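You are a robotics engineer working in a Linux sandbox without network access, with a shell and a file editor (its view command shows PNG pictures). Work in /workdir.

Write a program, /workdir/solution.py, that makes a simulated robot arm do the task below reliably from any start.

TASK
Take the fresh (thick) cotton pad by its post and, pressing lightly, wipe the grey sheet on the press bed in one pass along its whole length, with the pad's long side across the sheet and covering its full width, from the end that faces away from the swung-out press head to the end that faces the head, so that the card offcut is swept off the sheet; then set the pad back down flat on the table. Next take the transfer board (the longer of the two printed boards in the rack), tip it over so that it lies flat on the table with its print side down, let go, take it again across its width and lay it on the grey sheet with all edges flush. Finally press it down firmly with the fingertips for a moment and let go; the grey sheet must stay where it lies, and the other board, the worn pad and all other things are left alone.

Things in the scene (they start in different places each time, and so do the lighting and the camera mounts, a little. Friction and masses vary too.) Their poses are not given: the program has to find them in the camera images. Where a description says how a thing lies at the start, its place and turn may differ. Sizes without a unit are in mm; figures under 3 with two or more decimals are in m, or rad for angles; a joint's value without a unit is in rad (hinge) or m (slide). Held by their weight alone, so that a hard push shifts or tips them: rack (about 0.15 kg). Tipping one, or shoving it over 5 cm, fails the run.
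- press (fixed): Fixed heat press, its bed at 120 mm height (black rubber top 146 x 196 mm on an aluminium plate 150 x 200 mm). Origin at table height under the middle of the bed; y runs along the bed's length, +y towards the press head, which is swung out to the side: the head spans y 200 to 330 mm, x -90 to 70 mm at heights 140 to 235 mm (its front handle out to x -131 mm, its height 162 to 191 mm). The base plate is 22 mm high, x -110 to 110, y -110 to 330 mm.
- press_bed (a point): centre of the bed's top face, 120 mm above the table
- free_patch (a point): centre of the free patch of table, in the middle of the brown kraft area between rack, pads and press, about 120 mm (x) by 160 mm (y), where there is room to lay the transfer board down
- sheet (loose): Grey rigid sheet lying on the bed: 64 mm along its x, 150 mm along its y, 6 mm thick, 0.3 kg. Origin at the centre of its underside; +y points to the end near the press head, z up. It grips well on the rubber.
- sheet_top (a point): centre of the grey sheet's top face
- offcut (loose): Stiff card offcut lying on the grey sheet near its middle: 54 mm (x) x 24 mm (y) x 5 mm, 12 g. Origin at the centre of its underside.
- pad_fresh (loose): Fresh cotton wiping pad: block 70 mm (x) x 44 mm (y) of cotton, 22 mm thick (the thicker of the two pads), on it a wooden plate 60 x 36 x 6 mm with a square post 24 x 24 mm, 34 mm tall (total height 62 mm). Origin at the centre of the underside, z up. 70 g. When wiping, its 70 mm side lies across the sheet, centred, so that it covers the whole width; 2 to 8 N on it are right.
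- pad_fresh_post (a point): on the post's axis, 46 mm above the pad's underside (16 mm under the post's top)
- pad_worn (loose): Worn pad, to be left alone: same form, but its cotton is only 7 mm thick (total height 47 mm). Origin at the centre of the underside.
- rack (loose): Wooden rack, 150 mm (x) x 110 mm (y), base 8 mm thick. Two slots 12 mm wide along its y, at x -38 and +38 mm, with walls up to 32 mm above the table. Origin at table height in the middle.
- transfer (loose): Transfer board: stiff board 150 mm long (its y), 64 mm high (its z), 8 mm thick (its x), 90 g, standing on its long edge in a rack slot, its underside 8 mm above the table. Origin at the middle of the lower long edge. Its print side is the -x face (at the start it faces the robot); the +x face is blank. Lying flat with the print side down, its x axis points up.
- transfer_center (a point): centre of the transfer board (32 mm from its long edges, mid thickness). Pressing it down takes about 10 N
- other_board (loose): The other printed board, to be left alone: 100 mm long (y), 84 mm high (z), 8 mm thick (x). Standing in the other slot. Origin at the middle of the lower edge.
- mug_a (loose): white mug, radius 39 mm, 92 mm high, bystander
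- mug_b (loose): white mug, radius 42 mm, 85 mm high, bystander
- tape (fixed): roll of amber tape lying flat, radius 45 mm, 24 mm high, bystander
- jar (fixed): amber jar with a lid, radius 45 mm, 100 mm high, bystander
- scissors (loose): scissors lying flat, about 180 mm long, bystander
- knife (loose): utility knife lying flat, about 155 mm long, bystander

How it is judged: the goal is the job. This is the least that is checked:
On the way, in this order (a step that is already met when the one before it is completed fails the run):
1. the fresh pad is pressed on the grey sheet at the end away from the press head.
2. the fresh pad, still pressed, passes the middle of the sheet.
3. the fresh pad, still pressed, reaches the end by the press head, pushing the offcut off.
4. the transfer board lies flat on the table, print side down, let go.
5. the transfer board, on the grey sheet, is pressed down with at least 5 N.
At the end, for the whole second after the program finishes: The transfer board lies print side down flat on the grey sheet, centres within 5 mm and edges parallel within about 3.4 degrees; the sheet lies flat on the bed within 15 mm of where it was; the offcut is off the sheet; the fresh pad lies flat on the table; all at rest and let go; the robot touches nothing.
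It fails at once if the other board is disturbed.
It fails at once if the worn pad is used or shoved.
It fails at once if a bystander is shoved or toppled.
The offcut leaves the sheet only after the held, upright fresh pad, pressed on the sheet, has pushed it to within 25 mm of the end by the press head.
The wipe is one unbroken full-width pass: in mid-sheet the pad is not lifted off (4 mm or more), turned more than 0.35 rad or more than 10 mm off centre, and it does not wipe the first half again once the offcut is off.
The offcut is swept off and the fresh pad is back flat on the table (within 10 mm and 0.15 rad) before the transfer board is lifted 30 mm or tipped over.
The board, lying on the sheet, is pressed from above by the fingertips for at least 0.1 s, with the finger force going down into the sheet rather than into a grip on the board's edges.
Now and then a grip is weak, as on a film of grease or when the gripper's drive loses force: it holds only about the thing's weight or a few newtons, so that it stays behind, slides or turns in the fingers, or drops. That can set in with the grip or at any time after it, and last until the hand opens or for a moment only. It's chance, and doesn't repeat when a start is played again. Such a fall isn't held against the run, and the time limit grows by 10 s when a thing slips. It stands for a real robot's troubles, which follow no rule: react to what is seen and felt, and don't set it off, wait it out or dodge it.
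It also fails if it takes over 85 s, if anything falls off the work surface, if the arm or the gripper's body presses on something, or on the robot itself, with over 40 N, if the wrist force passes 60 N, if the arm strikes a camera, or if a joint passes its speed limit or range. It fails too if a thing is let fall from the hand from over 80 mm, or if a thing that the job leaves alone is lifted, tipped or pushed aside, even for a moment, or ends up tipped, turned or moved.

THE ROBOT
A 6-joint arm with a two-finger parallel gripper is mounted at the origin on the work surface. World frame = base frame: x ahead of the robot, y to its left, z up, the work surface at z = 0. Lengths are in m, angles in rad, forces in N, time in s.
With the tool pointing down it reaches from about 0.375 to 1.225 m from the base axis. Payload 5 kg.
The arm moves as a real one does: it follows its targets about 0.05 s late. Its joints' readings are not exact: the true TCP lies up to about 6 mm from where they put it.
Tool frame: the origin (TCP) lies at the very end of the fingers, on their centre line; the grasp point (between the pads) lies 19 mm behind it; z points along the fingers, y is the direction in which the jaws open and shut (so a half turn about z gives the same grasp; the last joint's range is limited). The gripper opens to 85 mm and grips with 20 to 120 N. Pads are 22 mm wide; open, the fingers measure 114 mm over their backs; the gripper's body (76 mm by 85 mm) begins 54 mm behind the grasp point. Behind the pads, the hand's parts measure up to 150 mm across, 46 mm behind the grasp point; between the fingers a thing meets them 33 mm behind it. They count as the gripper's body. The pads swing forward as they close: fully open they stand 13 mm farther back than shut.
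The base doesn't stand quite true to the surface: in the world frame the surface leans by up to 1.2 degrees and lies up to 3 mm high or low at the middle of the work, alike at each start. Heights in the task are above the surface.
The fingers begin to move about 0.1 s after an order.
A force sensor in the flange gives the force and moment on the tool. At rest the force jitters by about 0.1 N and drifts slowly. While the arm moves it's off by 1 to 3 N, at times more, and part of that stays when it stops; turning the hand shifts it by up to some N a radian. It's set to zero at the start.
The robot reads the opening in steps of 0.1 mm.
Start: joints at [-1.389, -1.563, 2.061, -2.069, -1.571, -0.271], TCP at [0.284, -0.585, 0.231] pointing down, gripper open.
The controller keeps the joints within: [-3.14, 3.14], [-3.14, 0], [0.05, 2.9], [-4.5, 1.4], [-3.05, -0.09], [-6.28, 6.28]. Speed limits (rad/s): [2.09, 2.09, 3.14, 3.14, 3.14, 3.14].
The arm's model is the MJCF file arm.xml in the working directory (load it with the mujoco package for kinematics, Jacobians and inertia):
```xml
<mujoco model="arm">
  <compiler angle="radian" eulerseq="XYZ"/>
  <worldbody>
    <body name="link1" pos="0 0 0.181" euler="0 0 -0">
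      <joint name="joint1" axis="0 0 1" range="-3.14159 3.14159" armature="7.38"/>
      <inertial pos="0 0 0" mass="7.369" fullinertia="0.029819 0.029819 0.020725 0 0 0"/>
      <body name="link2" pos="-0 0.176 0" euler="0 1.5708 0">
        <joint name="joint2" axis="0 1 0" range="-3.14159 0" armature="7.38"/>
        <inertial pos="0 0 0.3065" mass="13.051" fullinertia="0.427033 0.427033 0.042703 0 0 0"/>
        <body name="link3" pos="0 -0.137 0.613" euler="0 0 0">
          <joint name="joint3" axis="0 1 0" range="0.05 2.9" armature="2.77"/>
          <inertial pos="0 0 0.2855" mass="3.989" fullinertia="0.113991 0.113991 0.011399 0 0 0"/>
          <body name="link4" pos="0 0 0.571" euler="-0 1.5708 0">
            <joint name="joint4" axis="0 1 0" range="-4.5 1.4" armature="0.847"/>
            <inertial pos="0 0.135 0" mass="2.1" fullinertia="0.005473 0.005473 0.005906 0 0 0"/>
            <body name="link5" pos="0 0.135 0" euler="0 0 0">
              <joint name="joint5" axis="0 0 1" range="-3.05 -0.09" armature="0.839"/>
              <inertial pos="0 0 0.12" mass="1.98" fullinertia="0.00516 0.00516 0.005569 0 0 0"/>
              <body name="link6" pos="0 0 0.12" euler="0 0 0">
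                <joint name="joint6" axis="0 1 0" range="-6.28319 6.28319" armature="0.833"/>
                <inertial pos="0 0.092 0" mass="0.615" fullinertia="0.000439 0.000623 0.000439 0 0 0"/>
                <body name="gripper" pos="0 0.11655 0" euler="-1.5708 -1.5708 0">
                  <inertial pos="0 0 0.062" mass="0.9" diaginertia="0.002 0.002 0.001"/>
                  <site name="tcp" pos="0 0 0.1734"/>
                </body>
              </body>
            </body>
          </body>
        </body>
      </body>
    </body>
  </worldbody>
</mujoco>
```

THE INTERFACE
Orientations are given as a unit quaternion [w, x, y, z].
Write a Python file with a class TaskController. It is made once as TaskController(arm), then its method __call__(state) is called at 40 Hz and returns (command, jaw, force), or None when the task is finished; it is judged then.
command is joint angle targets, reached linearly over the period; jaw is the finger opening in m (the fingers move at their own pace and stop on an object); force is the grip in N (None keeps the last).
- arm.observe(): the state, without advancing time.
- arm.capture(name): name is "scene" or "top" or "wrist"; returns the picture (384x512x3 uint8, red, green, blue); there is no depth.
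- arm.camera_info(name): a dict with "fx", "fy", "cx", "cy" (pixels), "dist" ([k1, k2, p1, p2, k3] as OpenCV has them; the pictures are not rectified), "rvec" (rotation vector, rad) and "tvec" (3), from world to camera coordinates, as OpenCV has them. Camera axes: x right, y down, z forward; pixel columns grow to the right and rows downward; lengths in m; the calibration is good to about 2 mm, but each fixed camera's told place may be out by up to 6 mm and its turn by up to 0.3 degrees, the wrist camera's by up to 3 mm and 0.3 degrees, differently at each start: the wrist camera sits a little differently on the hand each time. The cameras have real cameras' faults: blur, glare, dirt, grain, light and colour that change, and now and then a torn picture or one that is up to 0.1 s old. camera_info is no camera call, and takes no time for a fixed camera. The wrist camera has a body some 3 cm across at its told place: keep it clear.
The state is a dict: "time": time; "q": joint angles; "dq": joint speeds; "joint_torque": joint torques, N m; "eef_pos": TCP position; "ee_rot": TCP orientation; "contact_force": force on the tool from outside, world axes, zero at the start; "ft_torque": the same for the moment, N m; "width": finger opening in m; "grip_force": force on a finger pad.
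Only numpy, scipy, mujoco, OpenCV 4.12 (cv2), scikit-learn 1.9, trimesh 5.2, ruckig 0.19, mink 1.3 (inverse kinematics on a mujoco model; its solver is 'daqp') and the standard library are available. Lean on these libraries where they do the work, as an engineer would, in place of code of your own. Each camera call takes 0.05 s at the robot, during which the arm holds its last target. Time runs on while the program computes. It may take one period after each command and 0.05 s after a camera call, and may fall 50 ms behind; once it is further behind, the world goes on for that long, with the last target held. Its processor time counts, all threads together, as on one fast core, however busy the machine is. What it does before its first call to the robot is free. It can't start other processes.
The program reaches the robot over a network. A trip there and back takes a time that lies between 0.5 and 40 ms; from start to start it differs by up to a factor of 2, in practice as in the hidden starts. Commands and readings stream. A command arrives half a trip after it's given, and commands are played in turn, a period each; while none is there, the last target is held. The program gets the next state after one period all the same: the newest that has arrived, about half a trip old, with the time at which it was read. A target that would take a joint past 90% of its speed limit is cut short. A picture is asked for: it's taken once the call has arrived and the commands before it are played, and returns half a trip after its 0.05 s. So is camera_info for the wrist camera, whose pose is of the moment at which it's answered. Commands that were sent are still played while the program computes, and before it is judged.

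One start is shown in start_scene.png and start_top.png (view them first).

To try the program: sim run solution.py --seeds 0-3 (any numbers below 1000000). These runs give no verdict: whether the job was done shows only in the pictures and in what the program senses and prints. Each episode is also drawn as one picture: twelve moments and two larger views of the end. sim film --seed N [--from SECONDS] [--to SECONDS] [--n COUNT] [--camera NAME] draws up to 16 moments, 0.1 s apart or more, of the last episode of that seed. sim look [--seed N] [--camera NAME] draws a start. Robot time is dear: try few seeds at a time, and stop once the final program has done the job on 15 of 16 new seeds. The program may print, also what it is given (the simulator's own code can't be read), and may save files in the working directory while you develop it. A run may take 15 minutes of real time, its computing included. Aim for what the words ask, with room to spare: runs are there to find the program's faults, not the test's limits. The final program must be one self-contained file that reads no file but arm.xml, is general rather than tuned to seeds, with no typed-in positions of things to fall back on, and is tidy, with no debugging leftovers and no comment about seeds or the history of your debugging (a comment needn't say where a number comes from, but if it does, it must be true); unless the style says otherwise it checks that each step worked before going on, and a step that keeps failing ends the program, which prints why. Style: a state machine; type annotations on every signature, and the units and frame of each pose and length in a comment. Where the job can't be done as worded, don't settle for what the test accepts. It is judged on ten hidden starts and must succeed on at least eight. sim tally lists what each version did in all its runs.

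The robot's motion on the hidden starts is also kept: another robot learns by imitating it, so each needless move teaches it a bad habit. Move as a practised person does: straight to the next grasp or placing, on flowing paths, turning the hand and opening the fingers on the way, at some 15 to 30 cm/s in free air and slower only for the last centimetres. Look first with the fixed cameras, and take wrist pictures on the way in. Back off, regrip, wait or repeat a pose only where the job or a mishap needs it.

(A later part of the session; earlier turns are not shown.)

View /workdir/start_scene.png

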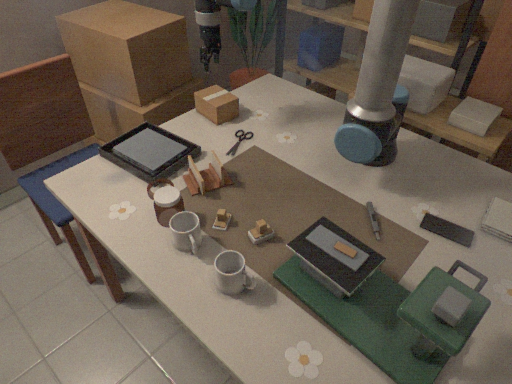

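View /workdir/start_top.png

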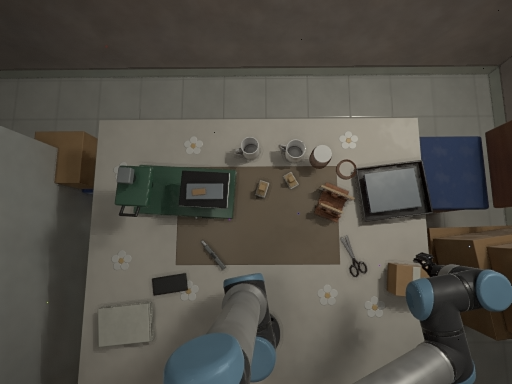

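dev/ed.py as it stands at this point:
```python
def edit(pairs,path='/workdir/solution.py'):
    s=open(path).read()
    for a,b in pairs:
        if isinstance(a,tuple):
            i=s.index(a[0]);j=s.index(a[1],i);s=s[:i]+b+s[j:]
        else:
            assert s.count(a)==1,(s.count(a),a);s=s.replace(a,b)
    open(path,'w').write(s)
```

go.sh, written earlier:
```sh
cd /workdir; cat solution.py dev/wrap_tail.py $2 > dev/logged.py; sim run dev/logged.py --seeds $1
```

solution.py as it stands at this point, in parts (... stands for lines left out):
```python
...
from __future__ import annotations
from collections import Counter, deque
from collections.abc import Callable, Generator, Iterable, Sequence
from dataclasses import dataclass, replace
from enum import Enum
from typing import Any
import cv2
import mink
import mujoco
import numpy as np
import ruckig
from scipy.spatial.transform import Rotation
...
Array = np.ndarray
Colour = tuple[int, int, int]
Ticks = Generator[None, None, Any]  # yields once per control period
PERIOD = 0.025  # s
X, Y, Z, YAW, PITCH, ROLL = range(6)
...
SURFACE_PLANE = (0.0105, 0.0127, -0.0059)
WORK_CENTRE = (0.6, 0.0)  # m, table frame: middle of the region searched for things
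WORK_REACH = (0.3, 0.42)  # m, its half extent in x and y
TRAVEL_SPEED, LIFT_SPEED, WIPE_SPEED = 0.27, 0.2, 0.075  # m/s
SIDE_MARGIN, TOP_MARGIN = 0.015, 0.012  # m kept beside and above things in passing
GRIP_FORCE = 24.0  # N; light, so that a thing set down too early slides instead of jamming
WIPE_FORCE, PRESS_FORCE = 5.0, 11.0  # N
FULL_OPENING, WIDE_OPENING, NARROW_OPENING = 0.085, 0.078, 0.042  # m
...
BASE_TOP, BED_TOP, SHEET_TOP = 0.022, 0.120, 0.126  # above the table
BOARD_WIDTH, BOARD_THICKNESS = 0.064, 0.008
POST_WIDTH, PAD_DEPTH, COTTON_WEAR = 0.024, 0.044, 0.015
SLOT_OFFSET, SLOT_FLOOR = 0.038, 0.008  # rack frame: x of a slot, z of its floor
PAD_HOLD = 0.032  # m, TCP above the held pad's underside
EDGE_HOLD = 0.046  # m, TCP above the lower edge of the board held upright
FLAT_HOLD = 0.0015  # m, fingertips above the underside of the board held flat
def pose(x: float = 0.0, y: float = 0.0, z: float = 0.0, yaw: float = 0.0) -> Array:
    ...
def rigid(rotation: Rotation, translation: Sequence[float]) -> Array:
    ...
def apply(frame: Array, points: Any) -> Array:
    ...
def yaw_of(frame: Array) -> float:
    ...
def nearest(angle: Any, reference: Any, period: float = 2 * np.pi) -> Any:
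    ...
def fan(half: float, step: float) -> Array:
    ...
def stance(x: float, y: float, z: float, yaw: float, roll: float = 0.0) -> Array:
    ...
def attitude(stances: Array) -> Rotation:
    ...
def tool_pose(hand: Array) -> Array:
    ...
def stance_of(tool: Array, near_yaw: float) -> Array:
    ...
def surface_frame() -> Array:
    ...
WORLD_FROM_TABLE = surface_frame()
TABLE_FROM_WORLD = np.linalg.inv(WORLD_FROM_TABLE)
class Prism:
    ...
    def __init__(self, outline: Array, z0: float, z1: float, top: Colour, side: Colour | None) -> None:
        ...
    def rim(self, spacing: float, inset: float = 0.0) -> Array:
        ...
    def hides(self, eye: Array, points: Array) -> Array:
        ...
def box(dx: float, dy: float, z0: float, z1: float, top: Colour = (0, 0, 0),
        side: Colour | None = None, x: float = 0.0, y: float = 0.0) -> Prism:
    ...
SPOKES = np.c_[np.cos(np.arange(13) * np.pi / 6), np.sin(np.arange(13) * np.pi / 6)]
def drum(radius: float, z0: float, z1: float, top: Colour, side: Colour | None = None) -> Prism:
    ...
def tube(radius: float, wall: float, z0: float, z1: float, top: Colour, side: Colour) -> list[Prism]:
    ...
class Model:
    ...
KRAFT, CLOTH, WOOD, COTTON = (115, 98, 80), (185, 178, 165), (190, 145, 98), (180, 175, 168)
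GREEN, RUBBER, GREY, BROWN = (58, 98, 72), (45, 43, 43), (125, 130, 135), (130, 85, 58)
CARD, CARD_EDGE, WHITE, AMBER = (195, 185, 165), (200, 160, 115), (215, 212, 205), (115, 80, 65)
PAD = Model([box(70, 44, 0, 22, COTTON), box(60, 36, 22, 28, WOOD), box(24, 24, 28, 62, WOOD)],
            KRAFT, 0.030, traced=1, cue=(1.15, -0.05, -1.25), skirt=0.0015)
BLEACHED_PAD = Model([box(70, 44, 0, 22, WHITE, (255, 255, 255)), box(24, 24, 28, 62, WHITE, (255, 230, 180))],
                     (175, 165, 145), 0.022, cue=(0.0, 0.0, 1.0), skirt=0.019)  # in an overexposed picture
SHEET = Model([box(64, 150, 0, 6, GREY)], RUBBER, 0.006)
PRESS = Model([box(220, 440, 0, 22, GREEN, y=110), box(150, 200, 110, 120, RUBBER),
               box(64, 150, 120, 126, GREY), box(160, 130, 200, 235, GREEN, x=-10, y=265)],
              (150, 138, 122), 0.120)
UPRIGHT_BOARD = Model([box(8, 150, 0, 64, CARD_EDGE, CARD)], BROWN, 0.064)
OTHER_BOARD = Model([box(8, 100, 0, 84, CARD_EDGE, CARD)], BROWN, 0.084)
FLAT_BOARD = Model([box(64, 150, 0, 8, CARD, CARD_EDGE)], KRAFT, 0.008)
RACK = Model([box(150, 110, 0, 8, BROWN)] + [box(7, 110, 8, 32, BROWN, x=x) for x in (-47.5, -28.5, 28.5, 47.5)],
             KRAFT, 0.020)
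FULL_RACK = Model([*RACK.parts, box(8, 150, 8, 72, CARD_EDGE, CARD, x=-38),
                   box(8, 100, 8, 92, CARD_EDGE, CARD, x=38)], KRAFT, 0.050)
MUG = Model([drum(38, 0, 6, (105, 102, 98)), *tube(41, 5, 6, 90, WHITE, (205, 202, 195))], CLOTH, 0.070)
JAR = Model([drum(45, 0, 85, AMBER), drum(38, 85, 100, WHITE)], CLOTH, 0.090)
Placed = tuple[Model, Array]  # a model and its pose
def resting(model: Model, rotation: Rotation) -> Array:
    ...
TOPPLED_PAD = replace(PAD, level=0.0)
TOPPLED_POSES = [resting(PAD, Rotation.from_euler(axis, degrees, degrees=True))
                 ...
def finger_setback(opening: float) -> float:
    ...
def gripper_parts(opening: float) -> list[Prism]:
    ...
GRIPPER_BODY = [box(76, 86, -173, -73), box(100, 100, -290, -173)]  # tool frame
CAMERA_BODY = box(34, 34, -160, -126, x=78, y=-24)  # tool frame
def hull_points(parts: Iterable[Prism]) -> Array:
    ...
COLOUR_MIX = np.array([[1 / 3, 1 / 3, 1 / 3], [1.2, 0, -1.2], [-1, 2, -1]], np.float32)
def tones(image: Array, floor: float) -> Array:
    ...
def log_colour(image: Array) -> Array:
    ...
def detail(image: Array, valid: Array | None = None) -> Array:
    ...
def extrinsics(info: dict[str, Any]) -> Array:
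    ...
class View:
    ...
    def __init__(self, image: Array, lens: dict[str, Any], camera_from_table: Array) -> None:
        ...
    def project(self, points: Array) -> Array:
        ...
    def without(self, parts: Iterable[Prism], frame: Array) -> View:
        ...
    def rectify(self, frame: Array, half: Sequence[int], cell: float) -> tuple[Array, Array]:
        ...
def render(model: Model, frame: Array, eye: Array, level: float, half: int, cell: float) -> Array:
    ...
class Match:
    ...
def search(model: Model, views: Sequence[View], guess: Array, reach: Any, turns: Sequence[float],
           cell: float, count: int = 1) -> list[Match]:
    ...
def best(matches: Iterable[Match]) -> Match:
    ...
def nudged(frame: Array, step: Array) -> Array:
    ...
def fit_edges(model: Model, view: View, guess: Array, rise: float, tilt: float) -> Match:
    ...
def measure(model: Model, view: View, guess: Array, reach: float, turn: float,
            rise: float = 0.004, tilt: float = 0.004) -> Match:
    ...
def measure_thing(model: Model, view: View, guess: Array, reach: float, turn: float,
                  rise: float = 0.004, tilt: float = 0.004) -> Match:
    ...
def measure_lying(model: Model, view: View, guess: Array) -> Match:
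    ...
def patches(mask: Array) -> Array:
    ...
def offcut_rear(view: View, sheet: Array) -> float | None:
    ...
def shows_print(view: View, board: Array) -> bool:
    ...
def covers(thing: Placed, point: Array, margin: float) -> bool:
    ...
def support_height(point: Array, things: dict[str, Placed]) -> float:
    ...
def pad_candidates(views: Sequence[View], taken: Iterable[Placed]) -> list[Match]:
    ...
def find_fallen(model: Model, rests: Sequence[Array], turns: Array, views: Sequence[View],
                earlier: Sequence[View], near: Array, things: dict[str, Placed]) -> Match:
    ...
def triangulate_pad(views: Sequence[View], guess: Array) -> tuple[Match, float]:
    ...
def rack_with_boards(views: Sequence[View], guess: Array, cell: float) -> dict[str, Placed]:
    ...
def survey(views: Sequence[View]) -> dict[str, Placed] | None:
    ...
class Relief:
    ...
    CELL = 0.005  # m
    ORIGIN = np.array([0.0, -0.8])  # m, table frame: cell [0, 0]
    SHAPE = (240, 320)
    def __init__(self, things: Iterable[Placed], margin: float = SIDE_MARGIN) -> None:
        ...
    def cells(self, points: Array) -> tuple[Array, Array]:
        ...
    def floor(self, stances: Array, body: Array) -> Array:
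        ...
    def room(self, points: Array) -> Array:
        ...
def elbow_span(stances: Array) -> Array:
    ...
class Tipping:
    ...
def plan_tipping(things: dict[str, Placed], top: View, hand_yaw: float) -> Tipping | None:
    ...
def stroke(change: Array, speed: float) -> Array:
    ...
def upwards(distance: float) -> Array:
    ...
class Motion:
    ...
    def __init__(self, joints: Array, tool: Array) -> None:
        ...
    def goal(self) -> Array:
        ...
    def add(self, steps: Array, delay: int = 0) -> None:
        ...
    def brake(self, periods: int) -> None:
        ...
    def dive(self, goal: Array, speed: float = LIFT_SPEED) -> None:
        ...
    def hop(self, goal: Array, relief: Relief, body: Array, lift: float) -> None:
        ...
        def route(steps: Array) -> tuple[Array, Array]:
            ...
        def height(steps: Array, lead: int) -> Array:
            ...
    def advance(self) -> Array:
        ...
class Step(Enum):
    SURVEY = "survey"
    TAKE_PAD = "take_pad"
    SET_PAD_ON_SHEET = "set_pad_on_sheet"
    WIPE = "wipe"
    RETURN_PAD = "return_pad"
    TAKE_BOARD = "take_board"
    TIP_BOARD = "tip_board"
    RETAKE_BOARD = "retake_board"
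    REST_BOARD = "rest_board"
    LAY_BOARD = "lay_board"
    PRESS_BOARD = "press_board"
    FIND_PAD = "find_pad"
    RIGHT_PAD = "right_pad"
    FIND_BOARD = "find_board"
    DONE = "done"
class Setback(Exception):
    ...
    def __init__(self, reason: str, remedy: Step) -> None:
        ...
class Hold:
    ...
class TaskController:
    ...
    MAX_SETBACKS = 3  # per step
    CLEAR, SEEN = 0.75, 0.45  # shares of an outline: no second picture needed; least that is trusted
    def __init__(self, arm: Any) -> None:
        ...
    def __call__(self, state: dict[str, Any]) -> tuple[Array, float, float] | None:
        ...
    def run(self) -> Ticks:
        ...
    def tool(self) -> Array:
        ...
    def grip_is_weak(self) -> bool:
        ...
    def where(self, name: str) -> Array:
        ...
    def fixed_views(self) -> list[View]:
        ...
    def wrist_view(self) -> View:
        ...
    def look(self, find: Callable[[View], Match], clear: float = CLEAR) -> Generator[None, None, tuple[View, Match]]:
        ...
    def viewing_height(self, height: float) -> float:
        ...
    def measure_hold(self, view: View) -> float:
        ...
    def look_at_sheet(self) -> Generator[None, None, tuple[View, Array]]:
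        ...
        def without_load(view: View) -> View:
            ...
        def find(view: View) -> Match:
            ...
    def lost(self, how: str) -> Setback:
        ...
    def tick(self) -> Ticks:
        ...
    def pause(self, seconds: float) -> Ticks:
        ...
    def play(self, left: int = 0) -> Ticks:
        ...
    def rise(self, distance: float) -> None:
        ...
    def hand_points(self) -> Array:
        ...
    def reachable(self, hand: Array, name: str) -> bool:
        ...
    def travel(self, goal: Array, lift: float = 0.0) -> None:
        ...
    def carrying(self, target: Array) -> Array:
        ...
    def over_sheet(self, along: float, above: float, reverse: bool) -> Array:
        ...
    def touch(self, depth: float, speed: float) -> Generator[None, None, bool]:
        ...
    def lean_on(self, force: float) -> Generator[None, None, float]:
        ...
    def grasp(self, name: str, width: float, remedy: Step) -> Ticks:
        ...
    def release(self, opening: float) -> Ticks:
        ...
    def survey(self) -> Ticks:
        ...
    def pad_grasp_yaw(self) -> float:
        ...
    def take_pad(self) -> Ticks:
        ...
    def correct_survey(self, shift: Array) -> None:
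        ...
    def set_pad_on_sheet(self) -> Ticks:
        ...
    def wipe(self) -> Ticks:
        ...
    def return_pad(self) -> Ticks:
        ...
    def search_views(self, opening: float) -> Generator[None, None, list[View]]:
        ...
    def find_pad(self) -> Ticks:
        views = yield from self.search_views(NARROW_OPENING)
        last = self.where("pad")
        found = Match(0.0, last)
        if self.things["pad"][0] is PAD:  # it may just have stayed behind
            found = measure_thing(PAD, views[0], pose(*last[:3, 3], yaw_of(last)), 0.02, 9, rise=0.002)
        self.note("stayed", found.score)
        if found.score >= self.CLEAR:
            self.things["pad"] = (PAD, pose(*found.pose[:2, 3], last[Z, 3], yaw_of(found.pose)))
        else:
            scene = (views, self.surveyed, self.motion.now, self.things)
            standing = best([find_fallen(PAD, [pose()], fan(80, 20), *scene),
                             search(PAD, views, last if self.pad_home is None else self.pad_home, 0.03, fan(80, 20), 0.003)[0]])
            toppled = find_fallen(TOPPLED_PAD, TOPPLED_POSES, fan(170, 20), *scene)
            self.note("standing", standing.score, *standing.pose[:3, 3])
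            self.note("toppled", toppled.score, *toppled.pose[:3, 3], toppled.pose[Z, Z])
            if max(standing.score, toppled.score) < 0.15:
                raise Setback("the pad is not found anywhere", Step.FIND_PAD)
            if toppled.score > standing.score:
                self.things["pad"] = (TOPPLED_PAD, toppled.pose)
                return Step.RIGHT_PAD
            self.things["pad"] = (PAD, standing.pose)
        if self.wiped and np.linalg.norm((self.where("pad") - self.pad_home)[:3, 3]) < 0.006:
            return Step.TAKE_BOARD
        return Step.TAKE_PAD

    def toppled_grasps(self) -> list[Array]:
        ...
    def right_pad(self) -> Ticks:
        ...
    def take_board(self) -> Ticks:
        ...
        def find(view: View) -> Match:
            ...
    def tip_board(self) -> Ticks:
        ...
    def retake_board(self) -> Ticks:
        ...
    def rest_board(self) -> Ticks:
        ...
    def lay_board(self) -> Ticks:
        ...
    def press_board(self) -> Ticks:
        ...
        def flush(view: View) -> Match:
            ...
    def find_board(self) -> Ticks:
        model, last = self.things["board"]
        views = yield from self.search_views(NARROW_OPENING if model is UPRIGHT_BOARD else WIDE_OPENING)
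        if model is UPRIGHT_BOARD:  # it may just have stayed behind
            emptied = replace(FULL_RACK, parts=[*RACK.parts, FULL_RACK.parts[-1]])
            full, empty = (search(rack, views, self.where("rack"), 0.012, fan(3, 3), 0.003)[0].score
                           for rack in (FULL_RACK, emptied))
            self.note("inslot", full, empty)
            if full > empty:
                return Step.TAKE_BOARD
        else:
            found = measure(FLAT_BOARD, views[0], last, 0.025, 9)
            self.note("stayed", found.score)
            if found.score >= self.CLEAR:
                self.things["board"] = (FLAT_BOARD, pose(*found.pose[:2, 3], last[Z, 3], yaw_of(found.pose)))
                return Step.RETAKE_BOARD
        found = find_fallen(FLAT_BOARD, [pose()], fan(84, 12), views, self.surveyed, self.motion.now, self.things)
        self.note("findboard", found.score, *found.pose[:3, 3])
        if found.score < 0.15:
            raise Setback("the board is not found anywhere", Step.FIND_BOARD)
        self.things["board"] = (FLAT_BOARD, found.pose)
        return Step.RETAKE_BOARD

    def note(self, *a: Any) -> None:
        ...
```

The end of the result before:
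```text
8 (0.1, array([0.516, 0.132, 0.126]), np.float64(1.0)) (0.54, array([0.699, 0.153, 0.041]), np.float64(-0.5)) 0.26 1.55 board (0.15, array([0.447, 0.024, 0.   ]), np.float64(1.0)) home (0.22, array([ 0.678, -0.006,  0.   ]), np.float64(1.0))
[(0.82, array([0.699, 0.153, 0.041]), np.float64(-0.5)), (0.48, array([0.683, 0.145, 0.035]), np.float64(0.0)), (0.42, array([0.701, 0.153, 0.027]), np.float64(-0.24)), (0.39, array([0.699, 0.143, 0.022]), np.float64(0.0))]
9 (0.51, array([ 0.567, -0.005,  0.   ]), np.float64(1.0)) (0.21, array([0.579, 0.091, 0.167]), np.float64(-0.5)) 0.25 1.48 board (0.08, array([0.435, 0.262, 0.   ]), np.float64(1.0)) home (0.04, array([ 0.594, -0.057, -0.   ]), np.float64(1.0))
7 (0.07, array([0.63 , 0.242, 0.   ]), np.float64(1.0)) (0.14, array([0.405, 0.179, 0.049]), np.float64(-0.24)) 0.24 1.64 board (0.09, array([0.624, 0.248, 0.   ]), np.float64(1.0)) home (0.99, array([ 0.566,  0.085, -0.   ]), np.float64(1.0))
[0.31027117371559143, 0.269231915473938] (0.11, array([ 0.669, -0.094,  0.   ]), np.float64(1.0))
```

```bash
cd /workdir; cat > dev/e7.py <<'E'
from ed import edit
edit([
('''            toppled = find_fallen(TOPPLED_PAD, TOPPLED_POSES, fan(170, 20), *scene)
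''','''            toppled = Match(0.0, last)
            if standing.score < 0.45:
                toppled = find_fallen(TOPPLED_PAD, TOPPLED_POSES, fan(170, 20), *scene)
'''),
('toppled.score) < 0.15','toppled.score) < 0.2'),('if found.score < 0.15:','if found.score < 0.18:'),
])
E
(cd dev; python e7.py); bash dev/go.sh 6-7 dev/inj_drop.py
```

```text
seed 6: ran (57.38 s, 5.06 s of it while the program computed)
  peaks (forces smoothed over 0.04 s; joint_speed as a share of its limit): {'wrist_N': 22.44, 'joint_speed': 0.74}
  printed:
        padlook [1000.0, 5.9, 4.3, 0.0]
        DROP set_pad_on_sheet 6.2 [ 0.609  0.031  0.162  0.42   0.    -0.   ]
    6.7 s, set_pad_on_sheet: the pad slipped from the fingers
        stayed [0.0]
        standing [399.8, 532.7, 28.8, 0.0]
        toppled [235.1, 535.7, -7.2, 22.0, 0.0]
        padlook [784.8, -1.0, 5.2, 4.3]
    12.5 s, take_pad: the fingers shut to 42 mm, not on the pad
        stayed [829.5]
        padlook [783.1, -0.4, 0.9, 0.1]
        offcut [4.0, 3.0]
        pad [504.0, 105.0, -0.7, 3.2, 3.0, 1.0, 32.0]
        slid [-0.4]
        home [696.0, -24.2, -0.7]
        rack [548.2, 0.1, -4.5, 2.9]
        DROP tip_board 29.3 [ 0.408 -0.17   0.084  1.49  -0.     0.   ]
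    29.8 s, tip_board: the board slipped from the fingers
        inslot [354.9, 302.8]
        rack [548.2, 1.8, 2.6, 3.0]
        tip [624.9, -160.2, -0.7]
        flat [1000.0, 3.3, -1.7, -2.1, 10.1]
        table [622.7, -158.7, -1.0]
        DROP lay_board 39.5 [ 0.58  -0.048  0.122  1.194  0.    -0.   ]
    39.9 s, lay_board: the board slipped from the fingers
        stayed [201.8]
        findboard [626.0, 534.1, -1.5, 0.0]
        flat [846.8, -1.1, 4.2, 12.0, 162.2]
    47.2 s, lay_board: the board slipped from the fingers
        stayed [378.4]
        findboard [119.9, 398.8, 62.8, 0.0]
    48.9 s, find_board: the board is not found anywhere
        stayed [378.4]
        findboard [101.9, 404.8, 74.8, 0.0]
    51.0 s, find_board: the board is not found anywhere
        stayed [342.3]
        findboard [114.3, 512.8, 170.8, 126.0]
    53.1 s, find_board: the board is not found anywhere
        stayed [373.9]
        findboard [132.7, 512.8, 170.8, 126.0]
    55.2 s, find_board: the board is not found anywhere
    giving up in find_board: the board is not found anywhere
        log 11
seed 7: ran (48.08 s, 1.72 s of it while the program computed)
  peaks (forces smoothed over 0.04 s; joint_speed as a share of its limit): {'wrist_N': 19.36, 'joint_speed': 0.63}
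  printed:
        padlook [1000.0, 3.6, 5.0, -1.9]
        DROP set_pad_on_sheet 5.9 [ 0.588 -0.036  0.166  0.713 -0.    -0.   ]
    6.3 s, set_pad_on_sheet: the pad slipped from the fingers
        stayed [38.5]
        standing [494.0, 566.7, -8.2, 0.0]
        toppled [0.0, 596.6, -67.0, 0.0, 1000.0]
        padlook [1000.0, 1.1, -0.3, -1.0]
        offcut [6.0, 3.0]
        pad [563.5, 83.0, 0.6, 1.5, -0.3, -0.7, 32.0]
        slid [0.2]
        home [596.9, -67.2, -0.5]
        rack [632.5, 0.9, -10.3, -2.0]
        DROP tip_board 23.9 [ 0.51  -0.28   0.079  1.782  0.    -0.   ]
    24.3 s, tip_board: the board slipped from the fingers
        inslot [318.8, 255.0]
        rack [765.1, 0.4, 9.2, -2.9]
        tip [453.3, -95.5, -0.6]
        flat [986.5, 3.1, 2.2, -1.1, 20.8]
        table [453.2, -98.8, -0.7]
        DROP lay_board 34.4 [ 0.49  -0.032  0.126  2.218 -0.    -0.   ]
    34.9 s, lay_board: the board slipped from the fingers
        stayed [194.2]
        findboard [413.8, 489.6, -20.3, 0.0]
        flat [995.5, -1.1, 3.0, -0.7, 26.3]
        table [488.4, -17.3, -0.7]
        lay [0.2, 0.9, 1.0, 0.0, -4.6]
        press [576.0, 146.2, 0.0]
        final [0.8, -0.1, 7.2, 2.3]
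    done after 46.7 s
        log 10
seed 6 drawn, picture: /workdir/pics/film_29_6.png
seed 7 drawn, picture: /workdir/pics/film_29_7.png
2 run
```

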